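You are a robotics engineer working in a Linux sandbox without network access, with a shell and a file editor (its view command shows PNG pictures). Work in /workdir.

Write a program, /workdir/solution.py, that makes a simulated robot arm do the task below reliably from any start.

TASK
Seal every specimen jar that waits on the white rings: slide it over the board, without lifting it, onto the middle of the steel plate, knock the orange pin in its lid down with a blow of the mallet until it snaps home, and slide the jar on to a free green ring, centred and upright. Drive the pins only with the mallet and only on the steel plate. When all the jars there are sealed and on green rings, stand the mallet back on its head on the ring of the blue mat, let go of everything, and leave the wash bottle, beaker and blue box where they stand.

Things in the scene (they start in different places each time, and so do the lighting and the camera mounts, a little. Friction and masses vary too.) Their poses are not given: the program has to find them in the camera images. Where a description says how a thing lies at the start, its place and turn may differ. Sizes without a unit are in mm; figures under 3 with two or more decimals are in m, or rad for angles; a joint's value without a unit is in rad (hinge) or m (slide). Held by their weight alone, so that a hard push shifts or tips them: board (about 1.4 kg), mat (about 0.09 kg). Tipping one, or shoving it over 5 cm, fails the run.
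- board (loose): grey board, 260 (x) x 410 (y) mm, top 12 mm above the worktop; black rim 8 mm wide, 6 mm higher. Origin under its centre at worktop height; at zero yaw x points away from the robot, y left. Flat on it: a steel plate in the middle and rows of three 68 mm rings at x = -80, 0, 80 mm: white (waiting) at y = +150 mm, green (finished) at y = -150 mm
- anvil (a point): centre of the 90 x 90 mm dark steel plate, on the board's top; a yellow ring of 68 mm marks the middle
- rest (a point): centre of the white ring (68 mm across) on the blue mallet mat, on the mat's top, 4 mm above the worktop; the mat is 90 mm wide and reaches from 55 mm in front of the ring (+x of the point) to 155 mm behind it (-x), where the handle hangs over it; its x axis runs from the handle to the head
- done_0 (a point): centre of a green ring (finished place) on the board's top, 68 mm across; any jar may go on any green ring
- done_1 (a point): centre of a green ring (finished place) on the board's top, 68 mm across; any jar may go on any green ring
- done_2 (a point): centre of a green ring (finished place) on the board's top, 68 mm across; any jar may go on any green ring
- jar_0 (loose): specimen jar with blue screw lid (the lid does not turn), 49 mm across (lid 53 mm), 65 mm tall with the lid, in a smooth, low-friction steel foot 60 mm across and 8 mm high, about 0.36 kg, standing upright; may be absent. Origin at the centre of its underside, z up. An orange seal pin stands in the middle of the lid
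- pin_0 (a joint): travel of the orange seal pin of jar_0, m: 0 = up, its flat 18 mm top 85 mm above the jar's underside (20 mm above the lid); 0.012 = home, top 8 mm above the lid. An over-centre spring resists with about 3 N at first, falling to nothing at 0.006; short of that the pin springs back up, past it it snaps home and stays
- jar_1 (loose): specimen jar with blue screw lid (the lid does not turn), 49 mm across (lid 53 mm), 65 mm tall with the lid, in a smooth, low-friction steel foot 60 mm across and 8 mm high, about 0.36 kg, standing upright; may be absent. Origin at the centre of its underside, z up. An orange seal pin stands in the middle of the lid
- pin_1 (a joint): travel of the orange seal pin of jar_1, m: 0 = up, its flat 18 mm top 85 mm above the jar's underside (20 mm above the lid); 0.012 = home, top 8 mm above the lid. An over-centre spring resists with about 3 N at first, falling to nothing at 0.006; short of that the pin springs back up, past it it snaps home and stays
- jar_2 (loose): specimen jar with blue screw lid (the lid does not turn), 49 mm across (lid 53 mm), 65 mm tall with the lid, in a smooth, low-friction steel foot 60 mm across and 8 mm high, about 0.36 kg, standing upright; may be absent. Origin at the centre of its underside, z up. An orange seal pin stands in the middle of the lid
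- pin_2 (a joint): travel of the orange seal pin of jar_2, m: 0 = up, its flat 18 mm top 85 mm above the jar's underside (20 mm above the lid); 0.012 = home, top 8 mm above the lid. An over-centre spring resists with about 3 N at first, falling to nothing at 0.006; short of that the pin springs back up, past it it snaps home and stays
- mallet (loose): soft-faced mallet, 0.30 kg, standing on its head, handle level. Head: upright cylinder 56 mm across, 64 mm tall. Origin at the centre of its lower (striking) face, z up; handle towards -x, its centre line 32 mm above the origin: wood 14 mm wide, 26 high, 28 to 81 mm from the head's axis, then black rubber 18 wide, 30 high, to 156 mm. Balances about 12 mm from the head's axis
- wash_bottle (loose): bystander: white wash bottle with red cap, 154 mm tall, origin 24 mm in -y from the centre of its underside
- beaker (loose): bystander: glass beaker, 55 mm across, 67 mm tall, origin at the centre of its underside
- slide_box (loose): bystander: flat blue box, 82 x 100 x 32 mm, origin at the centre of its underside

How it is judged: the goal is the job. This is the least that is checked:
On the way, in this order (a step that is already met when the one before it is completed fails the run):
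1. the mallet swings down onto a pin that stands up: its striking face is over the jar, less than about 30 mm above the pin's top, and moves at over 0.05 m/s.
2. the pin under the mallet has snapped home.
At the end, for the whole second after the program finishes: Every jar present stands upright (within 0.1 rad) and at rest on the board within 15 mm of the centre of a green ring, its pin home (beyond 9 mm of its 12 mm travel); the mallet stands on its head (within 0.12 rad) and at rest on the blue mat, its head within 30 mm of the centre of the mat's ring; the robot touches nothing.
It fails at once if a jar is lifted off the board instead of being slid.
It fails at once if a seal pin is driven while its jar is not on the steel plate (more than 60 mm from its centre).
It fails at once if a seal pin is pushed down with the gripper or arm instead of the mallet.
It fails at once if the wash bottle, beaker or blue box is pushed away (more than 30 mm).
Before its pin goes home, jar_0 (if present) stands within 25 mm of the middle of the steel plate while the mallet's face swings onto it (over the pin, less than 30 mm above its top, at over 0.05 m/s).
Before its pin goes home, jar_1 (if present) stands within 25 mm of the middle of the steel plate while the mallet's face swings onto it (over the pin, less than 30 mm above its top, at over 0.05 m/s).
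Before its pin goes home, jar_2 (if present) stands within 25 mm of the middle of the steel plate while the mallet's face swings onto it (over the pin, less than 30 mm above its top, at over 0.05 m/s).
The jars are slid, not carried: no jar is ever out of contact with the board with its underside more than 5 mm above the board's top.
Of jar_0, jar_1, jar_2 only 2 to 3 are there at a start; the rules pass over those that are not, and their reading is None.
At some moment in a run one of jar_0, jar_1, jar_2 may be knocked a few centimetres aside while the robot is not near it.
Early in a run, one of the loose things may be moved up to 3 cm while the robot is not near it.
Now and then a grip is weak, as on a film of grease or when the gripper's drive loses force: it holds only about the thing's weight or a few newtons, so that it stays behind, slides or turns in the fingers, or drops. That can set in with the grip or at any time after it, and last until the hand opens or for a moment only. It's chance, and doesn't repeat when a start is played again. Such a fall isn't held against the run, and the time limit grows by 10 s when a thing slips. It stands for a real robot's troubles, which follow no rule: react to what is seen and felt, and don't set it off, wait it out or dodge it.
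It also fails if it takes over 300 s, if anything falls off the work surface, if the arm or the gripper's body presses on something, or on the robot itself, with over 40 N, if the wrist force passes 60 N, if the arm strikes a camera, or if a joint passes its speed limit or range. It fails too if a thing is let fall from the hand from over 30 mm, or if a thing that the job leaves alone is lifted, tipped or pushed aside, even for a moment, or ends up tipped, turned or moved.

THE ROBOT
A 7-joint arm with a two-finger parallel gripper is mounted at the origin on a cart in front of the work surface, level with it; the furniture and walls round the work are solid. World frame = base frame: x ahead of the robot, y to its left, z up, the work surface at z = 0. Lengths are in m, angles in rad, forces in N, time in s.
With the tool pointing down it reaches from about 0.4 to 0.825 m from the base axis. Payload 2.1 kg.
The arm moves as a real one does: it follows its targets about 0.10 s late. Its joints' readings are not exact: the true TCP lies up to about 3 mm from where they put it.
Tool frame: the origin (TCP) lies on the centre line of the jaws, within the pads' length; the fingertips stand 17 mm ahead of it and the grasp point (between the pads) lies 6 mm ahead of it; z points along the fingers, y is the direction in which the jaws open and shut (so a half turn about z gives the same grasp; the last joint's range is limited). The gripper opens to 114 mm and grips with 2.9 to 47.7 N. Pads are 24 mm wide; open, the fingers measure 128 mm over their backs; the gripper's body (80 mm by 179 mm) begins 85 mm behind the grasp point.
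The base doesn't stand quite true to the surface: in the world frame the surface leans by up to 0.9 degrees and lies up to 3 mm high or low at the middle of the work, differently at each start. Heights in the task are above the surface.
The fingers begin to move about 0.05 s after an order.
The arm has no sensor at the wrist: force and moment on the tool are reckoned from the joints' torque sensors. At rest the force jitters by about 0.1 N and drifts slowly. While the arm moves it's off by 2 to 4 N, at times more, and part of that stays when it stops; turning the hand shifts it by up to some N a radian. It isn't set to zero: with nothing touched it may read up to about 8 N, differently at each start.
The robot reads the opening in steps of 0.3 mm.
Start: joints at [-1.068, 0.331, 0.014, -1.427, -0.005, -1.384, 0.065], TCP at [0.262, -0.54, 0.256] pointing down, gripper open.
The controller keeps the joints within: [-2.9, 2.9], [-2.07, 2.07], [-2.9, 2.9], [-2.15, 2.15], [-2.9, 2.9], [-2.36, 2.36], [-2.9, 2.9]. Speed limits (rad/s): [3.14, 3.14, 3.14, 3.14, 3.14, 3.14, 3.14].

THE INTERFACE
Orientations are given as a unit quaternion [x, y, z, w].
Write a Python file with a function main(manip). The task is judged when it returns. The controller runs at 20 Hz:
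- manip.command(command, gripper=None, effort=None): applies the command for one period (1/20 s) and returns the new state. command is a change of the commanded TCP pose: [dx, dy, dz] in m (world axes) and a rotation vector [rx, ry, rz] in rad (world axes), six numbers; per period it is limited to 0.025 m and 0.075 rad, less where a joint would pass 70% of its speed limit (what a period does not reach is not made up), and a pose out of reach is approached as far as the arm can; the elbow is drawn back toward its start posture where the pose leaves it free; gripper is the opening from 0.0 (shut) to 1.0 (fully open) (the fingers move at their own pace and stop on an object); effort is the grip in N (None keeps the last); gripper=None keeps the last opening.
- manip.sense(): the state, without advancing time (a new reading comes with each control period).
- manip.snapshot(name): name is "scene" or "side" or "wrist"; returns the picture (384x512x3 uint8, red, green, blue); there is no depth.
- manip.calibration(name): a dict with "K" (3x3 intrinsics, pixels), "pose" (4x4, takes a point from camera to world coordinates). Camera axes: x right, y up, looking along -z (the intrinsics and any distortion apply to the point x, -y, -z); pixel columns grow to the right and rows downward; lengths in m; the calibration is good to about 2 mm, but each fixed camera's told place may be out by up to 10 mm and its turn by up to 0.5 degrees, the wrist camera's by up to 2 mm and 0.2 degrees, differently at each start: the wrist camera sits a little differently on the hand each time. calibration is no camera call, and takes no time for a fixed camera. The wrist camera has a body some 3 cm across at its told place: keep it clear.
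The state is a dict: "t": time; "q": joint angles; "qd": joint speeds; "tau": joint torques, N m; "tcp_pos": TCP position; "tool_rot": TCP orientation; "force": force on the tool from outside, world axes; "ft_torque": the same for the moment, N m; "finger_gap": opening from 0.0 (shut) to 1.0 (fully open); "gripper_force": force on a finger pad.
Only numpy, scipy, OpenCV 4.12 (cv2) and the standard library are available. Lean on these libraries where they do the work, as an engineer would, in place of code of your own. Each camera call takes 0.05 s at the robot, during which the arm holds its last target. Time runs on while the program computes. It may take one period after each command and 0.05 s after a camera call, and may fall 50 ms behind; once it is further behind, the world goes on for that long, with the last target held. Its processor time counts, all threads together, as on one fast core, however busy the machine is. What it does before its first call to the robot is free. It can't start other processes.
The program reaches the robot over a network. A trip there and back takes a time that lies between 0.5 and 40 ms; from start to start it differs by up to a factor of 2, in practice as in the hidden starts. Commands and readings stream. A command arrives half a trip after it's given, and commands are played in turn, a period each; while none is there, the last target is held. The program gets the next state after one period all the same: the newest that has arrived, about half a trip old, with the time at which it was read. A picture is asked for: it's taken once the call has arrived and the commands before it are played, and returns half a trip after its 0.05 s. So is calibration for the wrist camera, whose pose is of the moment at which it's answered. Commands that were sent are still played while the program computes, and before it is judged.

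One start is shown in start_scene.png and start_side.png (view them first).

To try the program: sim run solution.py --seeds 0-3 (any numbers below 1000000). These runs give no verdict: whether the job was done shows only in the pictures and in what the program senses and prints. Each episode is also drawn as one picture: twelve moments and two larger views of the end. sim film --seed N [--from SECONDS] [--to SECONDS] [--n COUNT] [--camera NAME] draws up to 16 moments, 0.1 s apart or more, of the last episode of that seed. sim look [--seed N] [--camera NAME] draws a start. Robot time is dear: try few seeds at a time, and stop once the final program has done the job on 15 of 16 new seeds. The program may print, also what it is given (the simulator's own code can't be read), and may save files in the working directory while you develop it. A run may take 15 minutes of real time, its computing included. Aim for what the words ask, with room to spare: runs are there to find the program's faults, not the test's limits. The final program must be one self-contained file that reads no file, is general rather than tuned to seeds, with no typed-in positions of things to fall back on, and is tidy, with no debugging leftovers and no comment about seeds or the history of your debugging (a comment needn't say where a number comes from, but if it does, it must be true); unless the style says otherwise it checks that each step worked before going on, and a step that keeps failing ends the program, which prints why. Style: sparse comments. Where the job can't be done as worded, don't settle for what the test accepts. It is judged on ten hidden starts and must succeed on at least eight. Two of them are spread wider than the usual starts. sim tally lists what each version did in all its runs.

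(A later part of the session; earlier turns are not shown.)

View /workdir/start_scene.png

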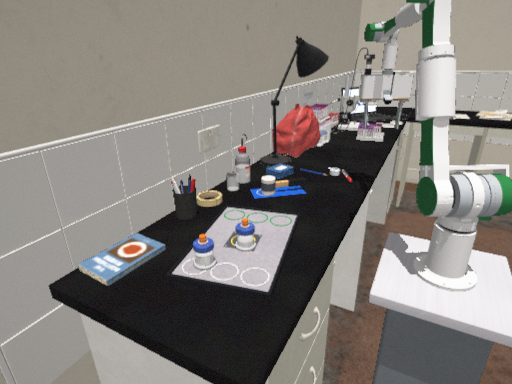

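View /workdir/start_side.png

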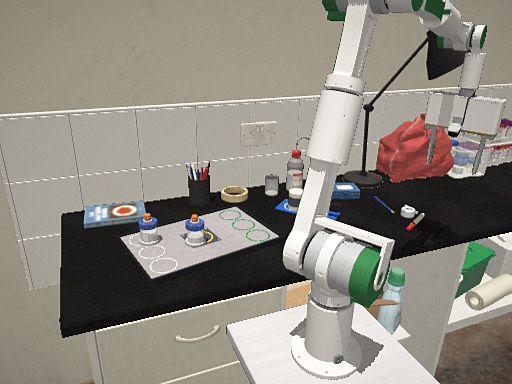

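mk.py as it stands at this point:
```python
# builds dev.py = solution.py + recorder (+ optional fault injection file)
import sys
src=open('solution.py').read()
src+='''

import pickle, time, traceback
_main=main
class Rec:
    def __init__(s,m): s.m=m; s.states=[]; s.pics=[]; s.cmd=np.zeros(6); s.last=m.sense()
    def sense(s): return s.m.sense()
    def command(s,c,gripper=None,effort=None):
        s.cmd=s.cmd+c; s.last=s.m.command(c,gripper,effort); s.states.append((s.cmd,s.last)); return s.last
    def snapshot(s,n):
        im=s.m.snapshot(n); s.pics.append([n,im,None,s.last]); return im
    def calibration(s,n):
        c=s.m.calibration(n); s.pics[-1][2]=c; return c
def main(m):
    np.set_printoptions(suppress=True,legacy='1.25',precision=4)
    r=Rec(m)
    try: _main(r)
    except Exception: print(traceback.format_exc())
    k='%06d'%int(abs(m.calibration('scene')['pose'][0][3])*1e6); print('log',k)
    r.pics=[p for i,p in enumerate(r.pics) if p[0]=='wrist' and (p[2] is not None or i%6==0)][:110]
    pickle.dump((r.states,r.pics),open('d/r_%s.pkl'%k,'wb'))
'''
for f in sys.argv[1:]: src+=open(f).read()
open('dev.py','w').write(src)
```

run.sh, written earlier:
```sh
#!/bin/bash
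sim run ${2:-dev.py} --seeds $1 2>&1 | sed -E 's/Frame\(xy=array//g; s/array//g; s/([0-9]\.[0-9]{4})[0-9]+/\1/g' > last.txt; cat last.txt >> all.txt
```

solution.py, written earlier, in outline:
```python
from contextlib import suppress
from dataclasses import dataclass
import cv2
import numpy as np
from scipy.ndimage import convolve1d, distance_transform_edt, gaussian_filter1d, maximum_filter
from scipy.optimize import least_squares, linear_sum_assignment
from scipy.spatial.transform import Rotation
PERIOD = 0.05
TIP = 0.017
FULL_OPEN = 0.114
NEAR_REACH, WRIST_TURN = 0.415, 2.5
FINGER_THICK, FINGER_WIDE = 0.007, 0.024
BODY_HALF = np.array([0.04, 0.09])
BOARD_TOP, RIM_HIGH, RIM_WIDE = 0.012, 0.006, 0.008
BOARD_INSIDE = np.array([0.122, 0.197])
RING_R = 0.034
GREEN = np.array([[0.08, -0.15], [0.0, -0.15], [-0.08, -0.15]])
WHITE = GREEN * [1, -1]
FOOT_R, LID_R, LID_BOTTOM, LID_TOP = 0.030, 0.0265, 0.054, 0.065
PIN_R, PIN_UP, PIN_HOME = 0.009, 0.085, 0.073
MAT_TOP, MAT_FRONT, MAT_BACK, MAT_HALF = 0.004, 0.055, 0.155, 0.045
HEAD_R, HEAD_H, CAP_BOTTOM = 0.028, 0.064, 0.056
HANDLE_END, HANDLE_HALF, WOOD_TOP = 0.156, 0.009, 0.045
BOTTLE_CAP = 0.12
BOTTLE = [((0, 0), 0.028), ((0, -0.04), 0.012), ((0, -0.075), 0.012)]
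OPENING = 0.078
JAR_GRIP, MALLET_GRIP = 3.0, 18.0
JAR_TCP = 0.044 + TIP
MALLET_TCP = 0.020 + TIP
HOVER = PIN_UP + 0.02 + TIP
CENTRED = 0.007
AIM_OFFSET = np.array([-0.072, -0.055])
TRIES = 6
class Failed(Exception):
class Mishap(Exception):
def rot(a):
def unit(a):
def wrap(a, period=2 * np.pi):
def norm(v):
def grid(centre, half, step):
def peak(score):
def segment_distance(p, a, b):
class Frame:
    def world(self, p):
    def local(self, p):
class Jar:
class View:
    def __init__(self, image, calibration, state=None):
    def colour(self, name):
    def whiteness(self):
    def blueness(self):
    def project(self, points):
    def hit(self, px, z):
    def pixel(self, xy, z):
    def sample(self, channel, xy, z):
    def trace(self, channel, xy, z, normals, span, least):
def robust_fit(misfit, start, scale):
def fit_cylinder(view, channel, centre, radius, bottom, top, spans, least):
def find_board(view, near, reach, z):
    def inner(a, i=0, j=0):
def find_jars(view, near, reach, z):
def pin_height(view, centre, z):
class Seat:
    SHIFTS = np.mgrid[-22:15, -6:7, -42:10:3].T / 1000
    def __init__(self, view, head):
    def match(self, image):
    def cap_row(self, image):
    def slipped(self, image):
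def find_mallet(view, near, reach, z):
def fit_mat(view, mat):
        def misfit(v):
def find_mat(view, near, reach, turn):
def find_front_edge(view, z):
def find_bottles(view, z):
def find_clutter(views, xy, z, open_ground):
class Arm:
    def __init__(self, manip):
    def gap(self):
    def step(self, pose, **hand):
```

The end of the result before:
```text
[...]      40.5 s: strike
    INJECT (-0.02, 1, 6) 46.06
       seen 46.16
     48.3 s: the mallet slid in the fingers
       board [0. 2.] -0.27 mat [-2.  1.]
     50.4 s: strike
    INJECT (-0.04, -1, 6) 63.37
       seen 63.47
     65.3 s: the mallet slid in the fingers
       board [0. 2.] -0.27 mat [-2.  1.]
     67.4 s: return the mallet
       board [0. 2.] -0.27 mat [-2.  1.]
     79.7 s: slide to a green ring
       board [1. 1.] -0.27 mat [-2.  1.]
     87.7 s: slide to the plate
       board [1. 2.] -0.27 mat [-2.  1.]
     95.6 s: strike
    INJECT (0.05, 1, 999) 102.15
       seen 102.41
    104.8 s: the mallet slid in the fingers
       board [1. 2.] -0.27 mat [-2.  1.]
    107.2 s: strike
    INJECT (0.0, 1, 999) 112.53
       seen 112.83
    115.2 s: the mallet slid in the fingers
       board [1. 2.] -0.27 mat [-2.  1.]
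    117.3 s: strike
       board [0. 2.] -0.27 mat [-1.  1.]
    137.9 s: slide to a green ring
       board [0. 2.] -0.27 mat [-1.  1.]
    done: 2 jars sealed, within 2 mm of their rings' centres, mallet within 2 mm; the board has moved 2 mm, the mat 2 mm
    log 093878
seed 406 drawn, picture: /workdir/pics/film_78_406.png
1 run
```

```bash
cd /workdir && ./run.sh 305; grep -v "   board" last.txt; awk 'length>120' solution.py; md5sum solution.py
```

```text
seed 305: ran (169.82 s, 2.62 s of it while the program computed)
  peaks (forces smoothed over 0.04 s; joint_speed as a share of its limit): {'wrist_N': 13.09, 'joint_speed': 0.31}
  printed:
      4.3 s: slide to the plate
     10.5 s: strike
    INJECT (0.09, 1, 6) 16.8
       seen 16.9
     19.1 s: the mallet slid in the fingers
     21.6 s: return the mallet
     33.4 s: slide to the plate
     41.2 s: strike
    INJECT (0.03, 1, 6) 48.03
       seen 48.23
     50.9 s: the mallet slid in the fingers
     53.2 s: strike
    INJECT (-0.02, 1, 6) 58.92
       seen 59.02
     60.8 s: the mallet slid in the fingers
     62.8 s: strike
    INJECT (-0.04, -1, 6) 75.4
       seen 75.65
     77.5 s: the mallet slid in the fingers
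     79.6 s: return the mallet
       seen 84.28
     86.6 s: the mallet slid in the fingers
     88.7 s: return the mallet
    100.9 s: slide to a green ring
    108.9 s: slide to the plate
    116.3 s: strike
    INJECT (0.05, 1, 999) 123.08
       seen 123.17
    125.5 s: the mallet slid in the fingers
    127.8 s: strike
    INJECT (0.0, 1, 999) 133.25
       seen 133.35
    136.4 s: the mallet slid in the fingers
    138.8 s: strike
    160.6 s: slide to a green ring
    done: 2 jars sealed, within 2 mm of their rings' centres, mallet within 2 mm; the board has moved 1 mm, the mat 2 mm
    log 085607
seed 305 drawn, picture: /workdir/pics/film_79_305.png
1 run
51d1a2a6f9adc8eedcfdbcd31cff5269  solution.py
```

```bash
cd /workdir && sim film --seed 305 --from 83.2 --to 84.7 --n 12 --camera wrist && cp $(ls -t pics/part_*_305.png | head -1) m.png
```

View /workdir/m.png

```text
picture: /workdir/pics/part_6_305.png
```

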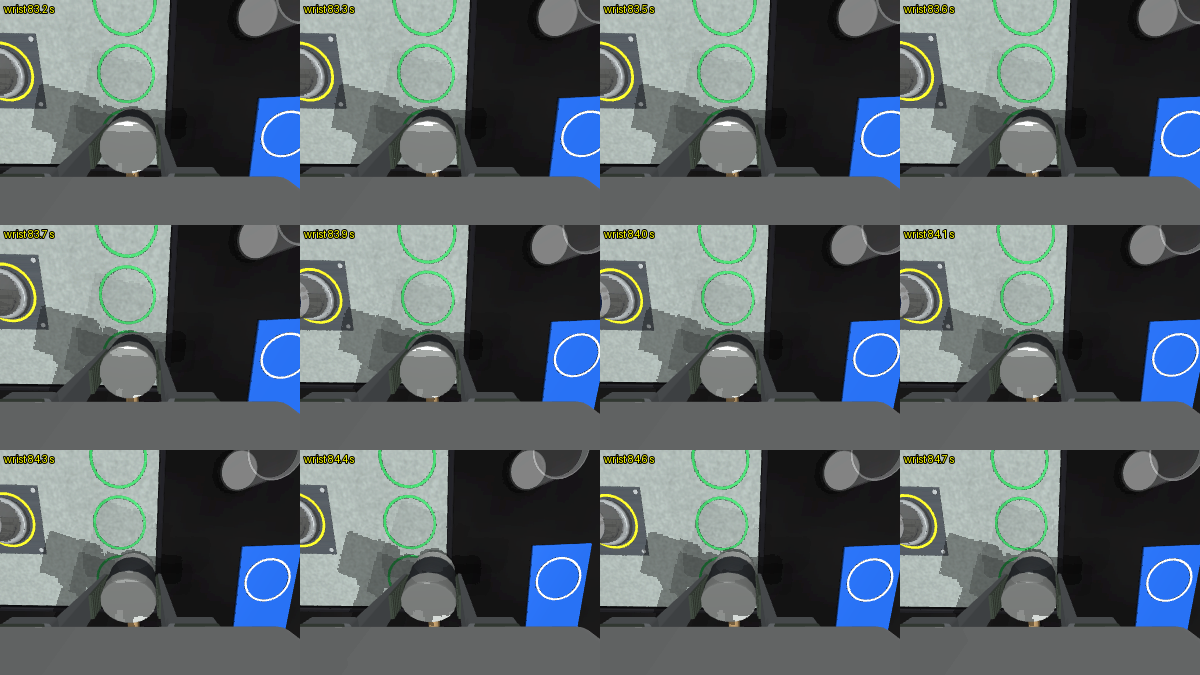

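```bash
cd /workdir && md5sum solution.py; for r in 500-503 504-507; do ./run.sh $r solution.py; cat last.txt; done
```

```text
51d1a2a6f9adc8eedcfdbcd31cff5269  solution.py
seed 500: ran (117.54 s, 1.62 s of it while the program computed)
  peaks (forces smoothed over 0.04 s; joint_speed as a share of its limit): {'wrist_N': 11.07, 'joint_speed': 0.31}
  printed:
      4.5 s: slide to the plate
     12.7 s: strike
     26.9 s: the mallet didn't meet the board
     28.9 s: strike
     52.7 s: slide to a green ring
     60.5 s: slide to the plate
     68.3 s: strike
     82.3 s: the mallet didn't meet the board
     84.2 s: strike
    108.1 s: slide to a green ring
    done: 2 jars sealed, within 3 mm of their rings' centres, mallet within 1 mm; the board has moved 1 mm, the mat 6 mm
seed 501: ran (135.89 s, 1.95 s of it while the program computed)
  peaks (forces smoothed over 0.04 s; joint_speed as a share of its limit): {'wrist_N': 11.84, 'joint_speed': 0.34}
  printed:
      4.4 s: slide to the plate
     11.8 s: strike
     16.1 s: a jar has moved
     19.1 s: strike
     44.4 s: slide to a green ring
     52.7 s: slide to the plate
     60.2 s: strike
     85.4 s: slide to a green ring
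     92.9 s: slide to the plate
    101.2 s: strike
    126.7 s: slide to a green ring
    done: 3 jars sealed, within 2 mm of their rings' centres, mallet within 1 mm; the board has moved 2 mm, the mat 3 mm
seed 502: ran (144.18 s, 1.93 s of it while the program computed)
  peaks (forces smoothed over 0.04 s; joint_speed as a share of its limit): {'wrist_N': 14.59, 'joint_speed': 0.34}
  printed:
      4.6 s: slide to the plate
     10.4 s: strike
     34.4 s: slide to a green ring
     42.4 s: slide to the plate
     49.9 s: strike
     54.1 s: a jar has moved
     57.0 s: slide to a green ring
     63.6 s: strike
     69.2 s: the grip on the mallet went weak
     72.1 s: strike
     96.1 s: slide to a green ring
    103.5 s: slide to the plate
    110.9 s: strike
    135.1 s: slide to a green ring
    done: 3 jars sealed, within 4 mm of their rings' centres, mallet within 1 mm; the board has moved 2 mm, the mat 1 mm
seed 503: ran (99.81 s, 1.34 s of it while the program computed)
  peaks (forces smoothed over 0.04 s; joint_speed as a share of its limit): {'wrist_N': 14.15, 'joint_speed': 0.31}
  printed:
      4.5 s: slide to the plate
     12.2 s: strike
     40.6 s: slide to a green ring
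     48.5 s: slide to the plate
     56.6 s: slide to the plate
     64.0 s: strike
     90.5 s: slide to a green ring
    done: 2 jars sealed, within 2 mm of their rings' centres, mallet within 1 mm; the board has moved 2 mm, the mat 2 mm
seed 500 drawn, picture: /workdir/pics/film_83_500.png
seed 501 drawn, picture: /workdir/pics/film_83_501.png
seed 502 drawn, picture: /workdir/pics/film_83_502.png
seed 503 drawn, picture: /workdir/pics/film_83_503.png
4 run
seed 504: ran (151.87 s, 2.44 s of it while the program computed)
  peaks (forces smoothed over 0.04 s; joint_speed as a share of its limit): {'wrist_N': 14.6, 'joint_speed': 0.31}
  printed:
      4.4 s: slide to the plate
     10.9 s: strike
     34.4 s: slide to a green ring
     42.2 s: slide to the plate
     50.4 s: strike
     57.7 s: the mallet slid in the fingers
     60.4 s: return the mallet
     71.6 s: slide to a green ring
     78.6 s: strike
    101.9 s: slide to a green ring
    109.8 s: slide to the plate
    117.9 s: strike
    142.4 s: slide to a green ring
    done: 3 jars sealed, within 6 mm of their rings' centres, mallet within 2 mm; the board has moved 0 mm, the mat 3 mm
seed 505: ran (136.46 s, 2.08 s of it while the program computed)
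  peaks (forces smoothed over 0.04 s; joint_speed as a share of its limit): {'wrist_N': 14.87, 'joint_speed': 0.31}
  printed:
      4.7 s: slide to the plate
     11.5 s: strike
     36.0 s: slide to a green ring
     44.3 s: slide to the plate
     52.1 s: strike
     76.4 s: slide to a green ring
     84.3 s: slide to the plate
     92.5 s: strike
     99.8 s: the mallet slid in the fingers
    102.8 s: strike
    127.1 s: slide to a green ring
    done: 3 jars sealed, within 3 mm of their rings' centres, mallet within 2 mm; the board has moved 2 mm, the mat 1 mm
seed 506: ran (121.5 s, 1.91 s of it while the program computed)
  peaks (forces smoothed over 0.04 s; joint_speed as a share of its limit): {'wrist_N': 14.81, 'joint_speed': 0.31}
  printed:
      4.4 s: slide to the plate
     11.1 s: strike
     33.8 s: slide to a green ring
     42.2 s: slide to the plate
     50.2 s: strike
     72.8 s: slide to a green ring
     80.7 s: slide to the plate
     89.1 s: strike
    112.0 s: slide to a green ring
    done: 3 jars sealed, within 4 mm of their rings' centres, mallet within 0 mm; the board has moved 2 mm, the mat 4 mm
seed 507: ran (87.44 s, 1.49 s of it while the program computed)
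  peaks (forces smoothed over 0.04 s; joint_speed as a share of its limit): {'wrist_N': 11.34, 'joint_speed': 0.32}
  printed:
      4.3 s: slide to the plate
     11.6 s: strike
     15.8 s: a jar has moved
     18.4 s: strike
     40.9 s: slide to a green ring
     49.2 s: slide to the plate
     56.0 s: strike
     78.1 s: slide to a green ring
    done: 2 jars sealed, within 3 mm of their rings' centres, mallet within 0 mm; the board has moved 2 mm, the mat 5 mm
seed 504 drawn, picture: /workdir/pics/film_87_504.png
seed 505 drawn, picture: /workdir/pics/film_87_505.png
seed 506 drawn, picture: /workdir/pics/film_87_506.png
seed 507 drawn, picture: /workdir/pics/film_87_507.png
4 run
```

```bash
cd /workdir && sim film --seed 500 --from 21 --to 27.5 --n 12 --camera wrist && cp $(ls -t pics/part_*_500.png | head -1) m.png; cp pics/film_83_500.png keep_500.png; python3 mk.py tr2.py && ./run.sh 500; cat last.txt; cat tr.py
```

View /workdir/m.png

```text
picture: /workdir/pics/part_7_500.png
seed 500: ran (118.51 s, 1.94 s of it while the program computed)
  peaks (forces smoothed over 0.04 s; joint_speed as a share of its limit): {'wrist_N': 9.61, 'joint_speed': 0.31}
  printed:
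      4.5 s: slide to the plate
     12.8 s: strike
    carry 25.1 goal [0.4903 0.03  ] -0.02 twist 0 pose [ 0.4898  0.0301  0.0674 -0.0242] tcp [0.4891 0.03   0.0677] eul [ 3.1414 -0.     -0.0247] q [ 0.08  0.27  0.07 -1.96 -0.02 -0.91  0.18] board [0.5636 0.0833] -0.02 face [ 0.0006  0.     -0.0369]
     27.0 s: the mallet didn't meet the board
     28.9 s: strike
    carry 35.8 goal [0.4908 0.0306] -0.02 twist 0 pose [ 0.4908  0.0306  0.0678 -0.0221] tcp [0.4912 0.0309 0.0685] eul [ 3.1414 -0.0016 -0.0189] q [ 0.19  0.3  -0.06 -1.94  0.02 -0.91  0.14] board [0.564 0.084] -0.02 face [ 0.      0.     -0.0374]
    carry 46.1 goal [ 0.4629 -0.4068] -0.26 twist 0 pose [ 0.4629 -0.4068  0.0677 -0.258 ] tcp [ 0.4629 -0.4068  0.0678] eul [-3.1415 -0.0006 -0.2566] q [-0.57  0.53 -0.12 -1.59  0.07 -1.02 -0.46] board [0.564 0.084] -0.02 face [ 0.      0.     -0.0373]
     53.0 s: slide to a green ring
     61.3 s: slide to the plate
     69.2 s: strike
    carry 81.2 goal [0.4903 0.0301] -0.02 twist 0 pose [ 0.49    0.0301  0.0664 -0.0207] tcp [0.4897 0.0317 0.0669] eul [ 3.1412 -0.0003 -0.0198] q [ 0.08  0.28  0.07 -1.96 -0.02 -0.9   0.18] board [0.5634 0.0836] -0.02 face [ 0.0003  0.     -0.0369]
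     83.1 s: the mallet didn't meet the board
     85.1 s: strike
    carry 91.8 goal [0.4906 0.0302] -0.02 twist 0 pose [ 0.4906  0.0302  0.067  -0.0205] tcp [0.4916 0.0304 0.068 ] eul [ 3.1414 -0.0023 -0.019 ] q [ 0.19  0.3  -0.06 -1.94  0.02 -0.91  0.14] board [0.5637 0.0837] -0.02 face [-0.0001  0.     -0.0375]
    carry 102.1 goal [ 0.4629 -0.407 ] -0.26 twist 0 pose [ 0.463  -0.4071  0.0669 -0.2596] tcp [ 0.4632 -0.4072  0.0671] eul [ 3.1414 -0.0009 -0.2563] q [-0.57  0.53 -0.12 -1.59  0.07 -1.02 -0.46] board [0.5637 0.0837] -0.02 face [-0.0001  0.     -0.0374]
    109.0 s: slide to a green ring
    done: 2 jars sealed, within 4 mm of their rings' centres, mallet within 1 mm; the board has moved 1 mm, the mat 6 mm
    log 121997
seed 500 drawn, picture: /workdir/pics/film_88_500.png
1 run
import pickle,sys,numpy as np
from scipy.spatial.transform import Rotation as R
np.set_printoptions(suppress=True,precision=1,linewidth=200,floatmode='fixed')
S,P=pickle.load(open('d/r_%s.pkl'%sys.argv[1],'rb'))
t0,t1=float(sys.argv[2]),float(sys.argv[3]); k=int(sys.argv[4]) if len(sys.argv)>4 else 1
off=np.median([s['tcp_pos']-c[:3] for c,s in S[100:]],0)
for c,s in S[::k]:
    if t0<=s['t']<=t1: print('%.2f'%s['t'],s['tcp_pos']*1e3,(s['tcp_pos']-c[:3]-off)*1e3,'F',s['force'],'gap %.1f gf %.1f'%(s['finger_gap']*114,s['gripper_force']),np.degrees(R.from_quat(s['tool_rot']).apply([0,0,1])[:2]))
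```

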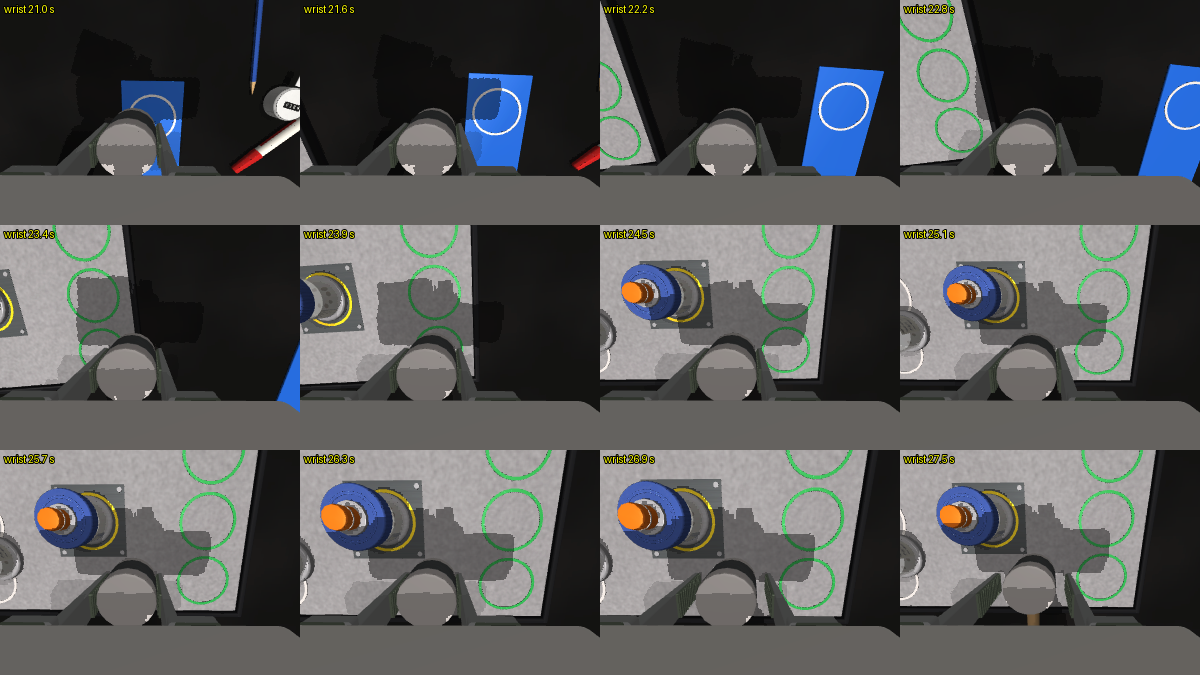

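```bash
cd /workdir && python3 tr.py 121997 18.5 27.2 3; echo; python3 tr.py 121997 35.8 37.6 2; python3 - <<'EOF'
from solution import *
import pickle
S,P=pickle.load(open('d/r_121997.pkl','rb'))
V=[(s['t'],View(im,cal,s)) for n,im,cal,s in P if cal is not None]
v=V[0][1]; b=find_board(v,v.eye[:2],.3,.012); z=b.z-.008; m=find_mallet(v,v.eye[:2],.5,z)
for t,v in V[:9]:
    b=find_board(v,v.eye[:2],.3,.012); m=find_mallet(v,v.eye[:2],.5,z); mat=m and find_mat(v,m,.07,np.pi)
    print(round(t,1),v.tcp.round(3),b and round(b.z,4),mat and (mat.xy.round(3),round(mat.z,4)))
EOF
```

```text
18.59 [ 461.2 -412.2  123.9] [1.3 0.1 6.5] F [ 1.4 -6.1 -0.5] gap 78.1 gf 0.0 [ 0.2 -0.1]
18.74 [ 460.9 -412.0  110.5] [ 1.1  0.2 11.3] F [ 0.7 -7.8 -0.3] gap 78.1 gf 0.0 [ 0.1 -0.1]
18.89 [ 460.3 -411.9   90.6] [ 0.4  0.4 10.9] F [ 2.7 -5.9 -0.1] gap 78.1 gf 0.0 [-0.0  0.0]
19.04 [ 460.0 -412.1   70.9] [ 0.1  0.1 10.7] F [ 1.7 -6.5 -0.3] gap 78.1 gf 0.0 [-0.0  0.0]
19.19 [ 459.8 -412.2   51.8] [-0.0  0.0  8.6] F [ 1.5 -5.0 -0.7] gap 78.1 gf 0.0 [-0.0  0.0]
19.34 [ 459.6 -412.1   39.1] [-0.3  0.2  1.5] F [ 2.3 -6.9 -0.8] gap 78.1 gf 0.0 [-0.1  0.0]
19.54 [ 460.0 -412.5   37.0] [ 0.1 -0.2 -0.5] F [ 3.5 -6.3 -0.5] gap 74.9 gf 0.0 [-0.0 -0.0]
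19.69 [ 459.9 -412.4   36.6] [ 0.0 -0.1 -0.8] F [ 4.2 -5.8 -0.4] gap 56.6 gf 0.0 [-0.0  0.0]
19.84 [ 459.9 -412.3   36.6] [ 0.0 -0.1 -0.8] F [ 4.0 -5.2  2.1] gap 56.0 gf 18.0 [-0.1  0.0]
20.11 [ 459.9 -412.3   36.6] [ 0.0 -0.1 -5.1] F [ 3.7 -5.5  0.4] gap 56.0 gf 17.9 [-0.1  0.0]
20.26 [ 456.9 -409.5   42.9] [ -2.9   2.8 -15.6] F [ 2.3 -6.1 -6.5] gap 56.0 gf 17.9 [-0.4  0.4]
20.41 [ 458.3 -411.2   60.8] [-1.6  1.0 -6.9] F [ 1.7 -5.2 -5.0] gap 56.0 gf 17.9 [-0.2  0.1]
20.61 [ 459.4 -411.9   66.9] [-0.5  0.1 -1.2] F [ 1.9 -5.5 -7.5] gap 56.0 gf 17.9 [-0.0  0.0]
20.81 [ 460.9 -410.7   69.0] [ 0.4 -7.4  0.9] F [ 1.9 -6.6 -5.5] gap 56.0 gf 17.9 [ 0.1 -0.1]
21.01 [ 460.9 -390.5   68.4] [-0.9 -8.1  0.3] F [-0.4 -7.8 -2.9] gap 56.0 gf 17.9 [-0.2  0.1]
21.21 [ 461.5 -367.5   68.2] [-1.8 -7.7  0.1] F [ 1.2 -6.8 -3.6] gap 56.0 gf 17.9 [-0.3  0.2]
21.42 [ 463.7 -343.2   67.9] [-1.0 -5.8 -0.2] F [ 0.1 -6.2 -4.3] gap 56.0 gf 17.9 [-0.3  0.3]
21.62 [ 464.1 -322.6   67.9] [-2.2 -7.7 -0.3] F [-0.2 -7.4 -4.8] gap 56.0 gf 17.9 [-0.3  0.2]
21.82 [ 465.8 -300.6   67.9] [-1.9 -8.0 -0.2] F [ 0.5 -7.7 -3.5] gap 56.0 gf 17.9 [-0.3  0.2]
22.02 [ 468.1 -277.6   67.9] [-1.1 -7.5 -0.2] F [ 1.8 -7.6 -5.1] gap 56.0 gf 17.9 [-0.2  0.1]
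22.22 [ 469.3 -255.9   67.9] [-1.4 -8.3 -0.2] F [ 0.7 -8.5 -4.6] gap 56.0 gf 17.9 [-0.2  0.0]
22.42 [ 471.4 -233.8   67.9] [-0.7 -8.6 -0.2] F [ 1.1 -8.0 -4.2] gap 56.0 gf 17.9 [-0.1  0.0]
22.62 [ 472.9 -210.3   67.8] [-0.7 -7.6 -0.3] F [ 2.1 -7.8 -3.5] gap 56.0 gf 17.9 [-0.1  0.0]
22.82 [ 473.5 -188.8   67.8] [-1.6 -8.6 -0.4] F [ 2.7 -7.3 -5.4] gap 56.0 gf 17.9 [-0.2  0.1]
23.02 [ 476.7 -166.4   67.8] [ 0.2 -8.6 -0.3] F [ 1.4 -8.2 -4.8] gap 56.0 gf 17.9 [ 0.1 -0.0]
23.23 [ 477.0 -144.0   67.7] [-1.1 -8.6 -0.4] F [ 0.4 -7.3 -5.9] gap 56.0 gf 17.9 [-0.1  0.0]
23.43 [ 478.6 -121.5   67.7] [-0.9 -8.5 -0.4] F [ 1.4 -7.3 -5.4] gap 56.0 gf 17.9 [-0.1  0.0]
23.62 [480.1 -99.1  67.7] [-1.0 -8.7 -0.5] F [ 2.7 -7.8 -3.8] gap 56.0 gf 17.9 [-0.1  0.0]
23.83 [481.9 -75.7  67.6] [-0.6 -7.7 -0.5] F [ 2.5 -7.8 -3.8] gap 56.0 gf 17.9 [-0.0 -0.0]
24.03 [483.0 -55.3  67.7] [-1.1 -9.7 -0.5] F [ 2.9 -9.5 -3.7] gap 56.0 gf 17.9 [-0.1  0.0]
24.23 [485.5 -30.6  67.6] [-0.1 -7.5 -0.5] F [ 3.0 -7.9 -5.3] gap 56.0 gf 17.9 [0.0 0.0]
24.43 [486.5  -9.9  67.6] [-0.6 -9.3 -0.5] F [ 3.3 -9.1 -5.7] gap 56.0 gf 17.9 [-0.0  0.0]
24.63 [487.0  13.8  67.5] [-1.6 -6.7 -0.6] F [  2.6 -10.2  -5.2] gap 56.0 gf 17.9 [-0.0  0.0]
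24.83 [488.1  29.3  68.0] [-1.1 -0.6 -0.1] F [ 1.8 -7.4 -4.2] gap 56.0 gf 17.9 [0.0 0.0]
25.04 [489.1  30.6  67.8] [-0.2  0.2 -0.3] F [ 2.6 -9.0 -4.1] gap 56.0 gf 17.9 [ 0.0 -0.0]
25.24 [489.1  29.7  67.2] [-0.2 -0.7  1.5] F [ 1.9 -8.2 -2.9] gap 56.0 gf 17.9 [-0.0 -0.0]
25.39 [490.1  30.2  64.3] [ 0.9 -0.3  2.2] F [ 1.9 -8.2 -3.9] gap 56.0 gf 17.9 [0.1 0.0]
25.54 [491.3  30.6  61.4] [2.1 0.1 2.8] F [ 2.2 -7.6 -4.4] gap 56.0 gf 17.9 [0.2 0.0]
25.69 [490.5  30.6  57.3] [1.2 0.1 2.3] F [ 3.1 -8.6 -3.3] gap 56.0 gf 17.9 [0.1 0.0]
25.84 [489.8  30.5  53.2] [0.6 0.1 1.9] F [ 2.9 -8.2 -3.4] gap 56.0 gf 17.9 [0.0 0.0]
25.99 [489.5  30.5  49.5] [0.3 0.0 1.7] F [ 3.4 -8.2 -2.9] gap 56.0 gf 17.9 [ 0.0 -0.0]
26.14 [489.4  30.4  45.8] [ 0.1 -0.0  1.7] F [ 2.3 -7.8 -1.5] gap 56.0 gf 17.9 [ 0.0 -0.0]
26.29 [489.3  30.4  42.2] [ 0.1 -0.0  1.6] F [ 3.2 -7.2 -3.1] gap 56.0 gf 17.9 [-0.0 -0.0]
26.49 [489.4  30.4  38.8] [ 0.1 -0.1  0.7] F [ 2.9 -7.4  5.1] gap 56.0 gf 18.0 [-0.0 -0.0]
26.64 [489.6  30.4  38.1] [0.4 0.0 0.0] F [ 3.7 -7.5 -0.5] gap 58.9 gf 0.0 [0.1 0.0]
26.79 [489.3  30.3  37.4] [ 0.1 -0.1 -0.7] F [ 4.0 -8.7 -1.0] gap 75.5 gf 0.0 [ 0.0 -0.0]
26.94 [488.8  30.3  37.1] [-0.4 -0.2 -1.0] F [ 2.3 -8.2 -0.7] gap 77.8 gf 0.0 [-0.0 -0.0]
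27.09 [488.2  30.2  36.9] [-1.0 -0.2 -1.2] F [ 2.4 -7.6 -0.8] gap 78.1 gf 0.0 [-0.1 -0.0]

35.88 [491.2  30.7  68.5] [0.6 0.1 1.1] F [ 2.7 -6.2 -6.4] gap 56.0 gf 18.0 [ 0.1 -0.0]
35.98 [491.9  30.7  68.5] [1.3 0.1 3.5] F [ 2.5 -7.2 -6.0] gap 56.0 gf 18.0 [ 0.2 -0.0]
36.08 [492.8  30.7  67.0] [2.2 0.1 4.5] F [ 3.5 -7.8 -5.2] gap 56.0 gf 18.0 [0.4 0.0]
36.17 [491.9  30.7  63.8] [1.4 0.1 3.6] F [ 2.7 -7.2 -3.4] gap 56.0 gf 18.0 [0.3 0.0]
36.27 [491.4  30.7  60.6] [0.8 0.1 2.8] F [ 1.7 -7.7 -3.5] gap 56.0 gf 18.0 [0.2 0.0]
36.38 [491.0  30.7  57.7] [0.5 0.1 2.3] F [ 3.1 -9.5 -3.8] gap 56.0 gf 18.0 [ 0.1 -0.0]
36.48 [490.8  30.7  54.9] [0.3 0.1 1.9] F [ 3.2 -9.4 -2.4] gap 56.0 gf 18.0 [ 0.1 -0.0]
36.58 [490.7  30.7  52.3] [0.2 0.1 1.7] F [ 2.9 -7.7 -4.7] gap 56.0 gf 18.0 [ 0.0 -0.0]
36.67 [490.7  30.8  49.8] [0.1 0.2 1.7] F [ 2.5 -7.9 -3.7] gap 56.0 gf 18.0 [ 0.0 -0.0]
36.77 [490.7  30.8  49.6] [ 0.2  0.2 -0.9] F [ 2.4 -7.6 10.3] gap 56.0 gf 18.0 [-0.0 -0.0]
36.92 [490.7  30.8  49.7] [ 0.2  0.2 -2.3] F [ 1.8 -7.3  5.8] gap 56.0 gf 18.0 [-0.0 -0.0]
37.02 [489.4  30.6  50.0] [-1.1 -0.0 -8.5] F [ 2.8 -7.7 -4.1] gap 56.0 gf 18.0 [-0.2 -0.0]
37.12 [485.2  29.7  55.2] [ -5.4  -0.9 -10.7] F [ 3.4 -8.1 -4.7] gap 56.0 gf 18.0 [-0.8 -0.1]
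37.23 [488.3  29.9  63.0] [-2.3 -0.8 -5.5] F [ 2.2 -7.5 -5.3] gap 56.0 gf 18.0 [-0.3 -0.0]
37.33 [490.8  30.3  66.9] [ 0.3 -0.3 -1.7] F [ 1.9 -8.4 -5.1] gap 56.0 gf 18.0 [0.1 0.0]
37.42 [490.3  30.4  67.3] [-0.3 -0.2 -1.3] F [ 2.3 -8.4 -6.2] gap 56.0 gf 18.0 [0.0 0.0]
2.6 [ 0.518 -0.053  0.42 ] 0.0097 (array([ 0.462, -0.413]), np.float64(-0.0071))
4.5 [0.496 0.083 0.298] 0.0114 None
6.2 [0.605 0.207 0.134] 0.0103 None
12.8 [0.499 0.088 0.301] 0.0125 None
15.5 [ 0.436 -0.416  0.194] None None
16.8 [ 0.435 -0.416  0.35 ] None (array([ 0.463, -0.407]), np.float64(-0.0003))
19.8 [ 0.46  -0.412  0.037] None None
28.9 [0.498 0.085 0.302] 0.0123 None
30.3 [0.466 0.033 0.195] 0.0109 None
```

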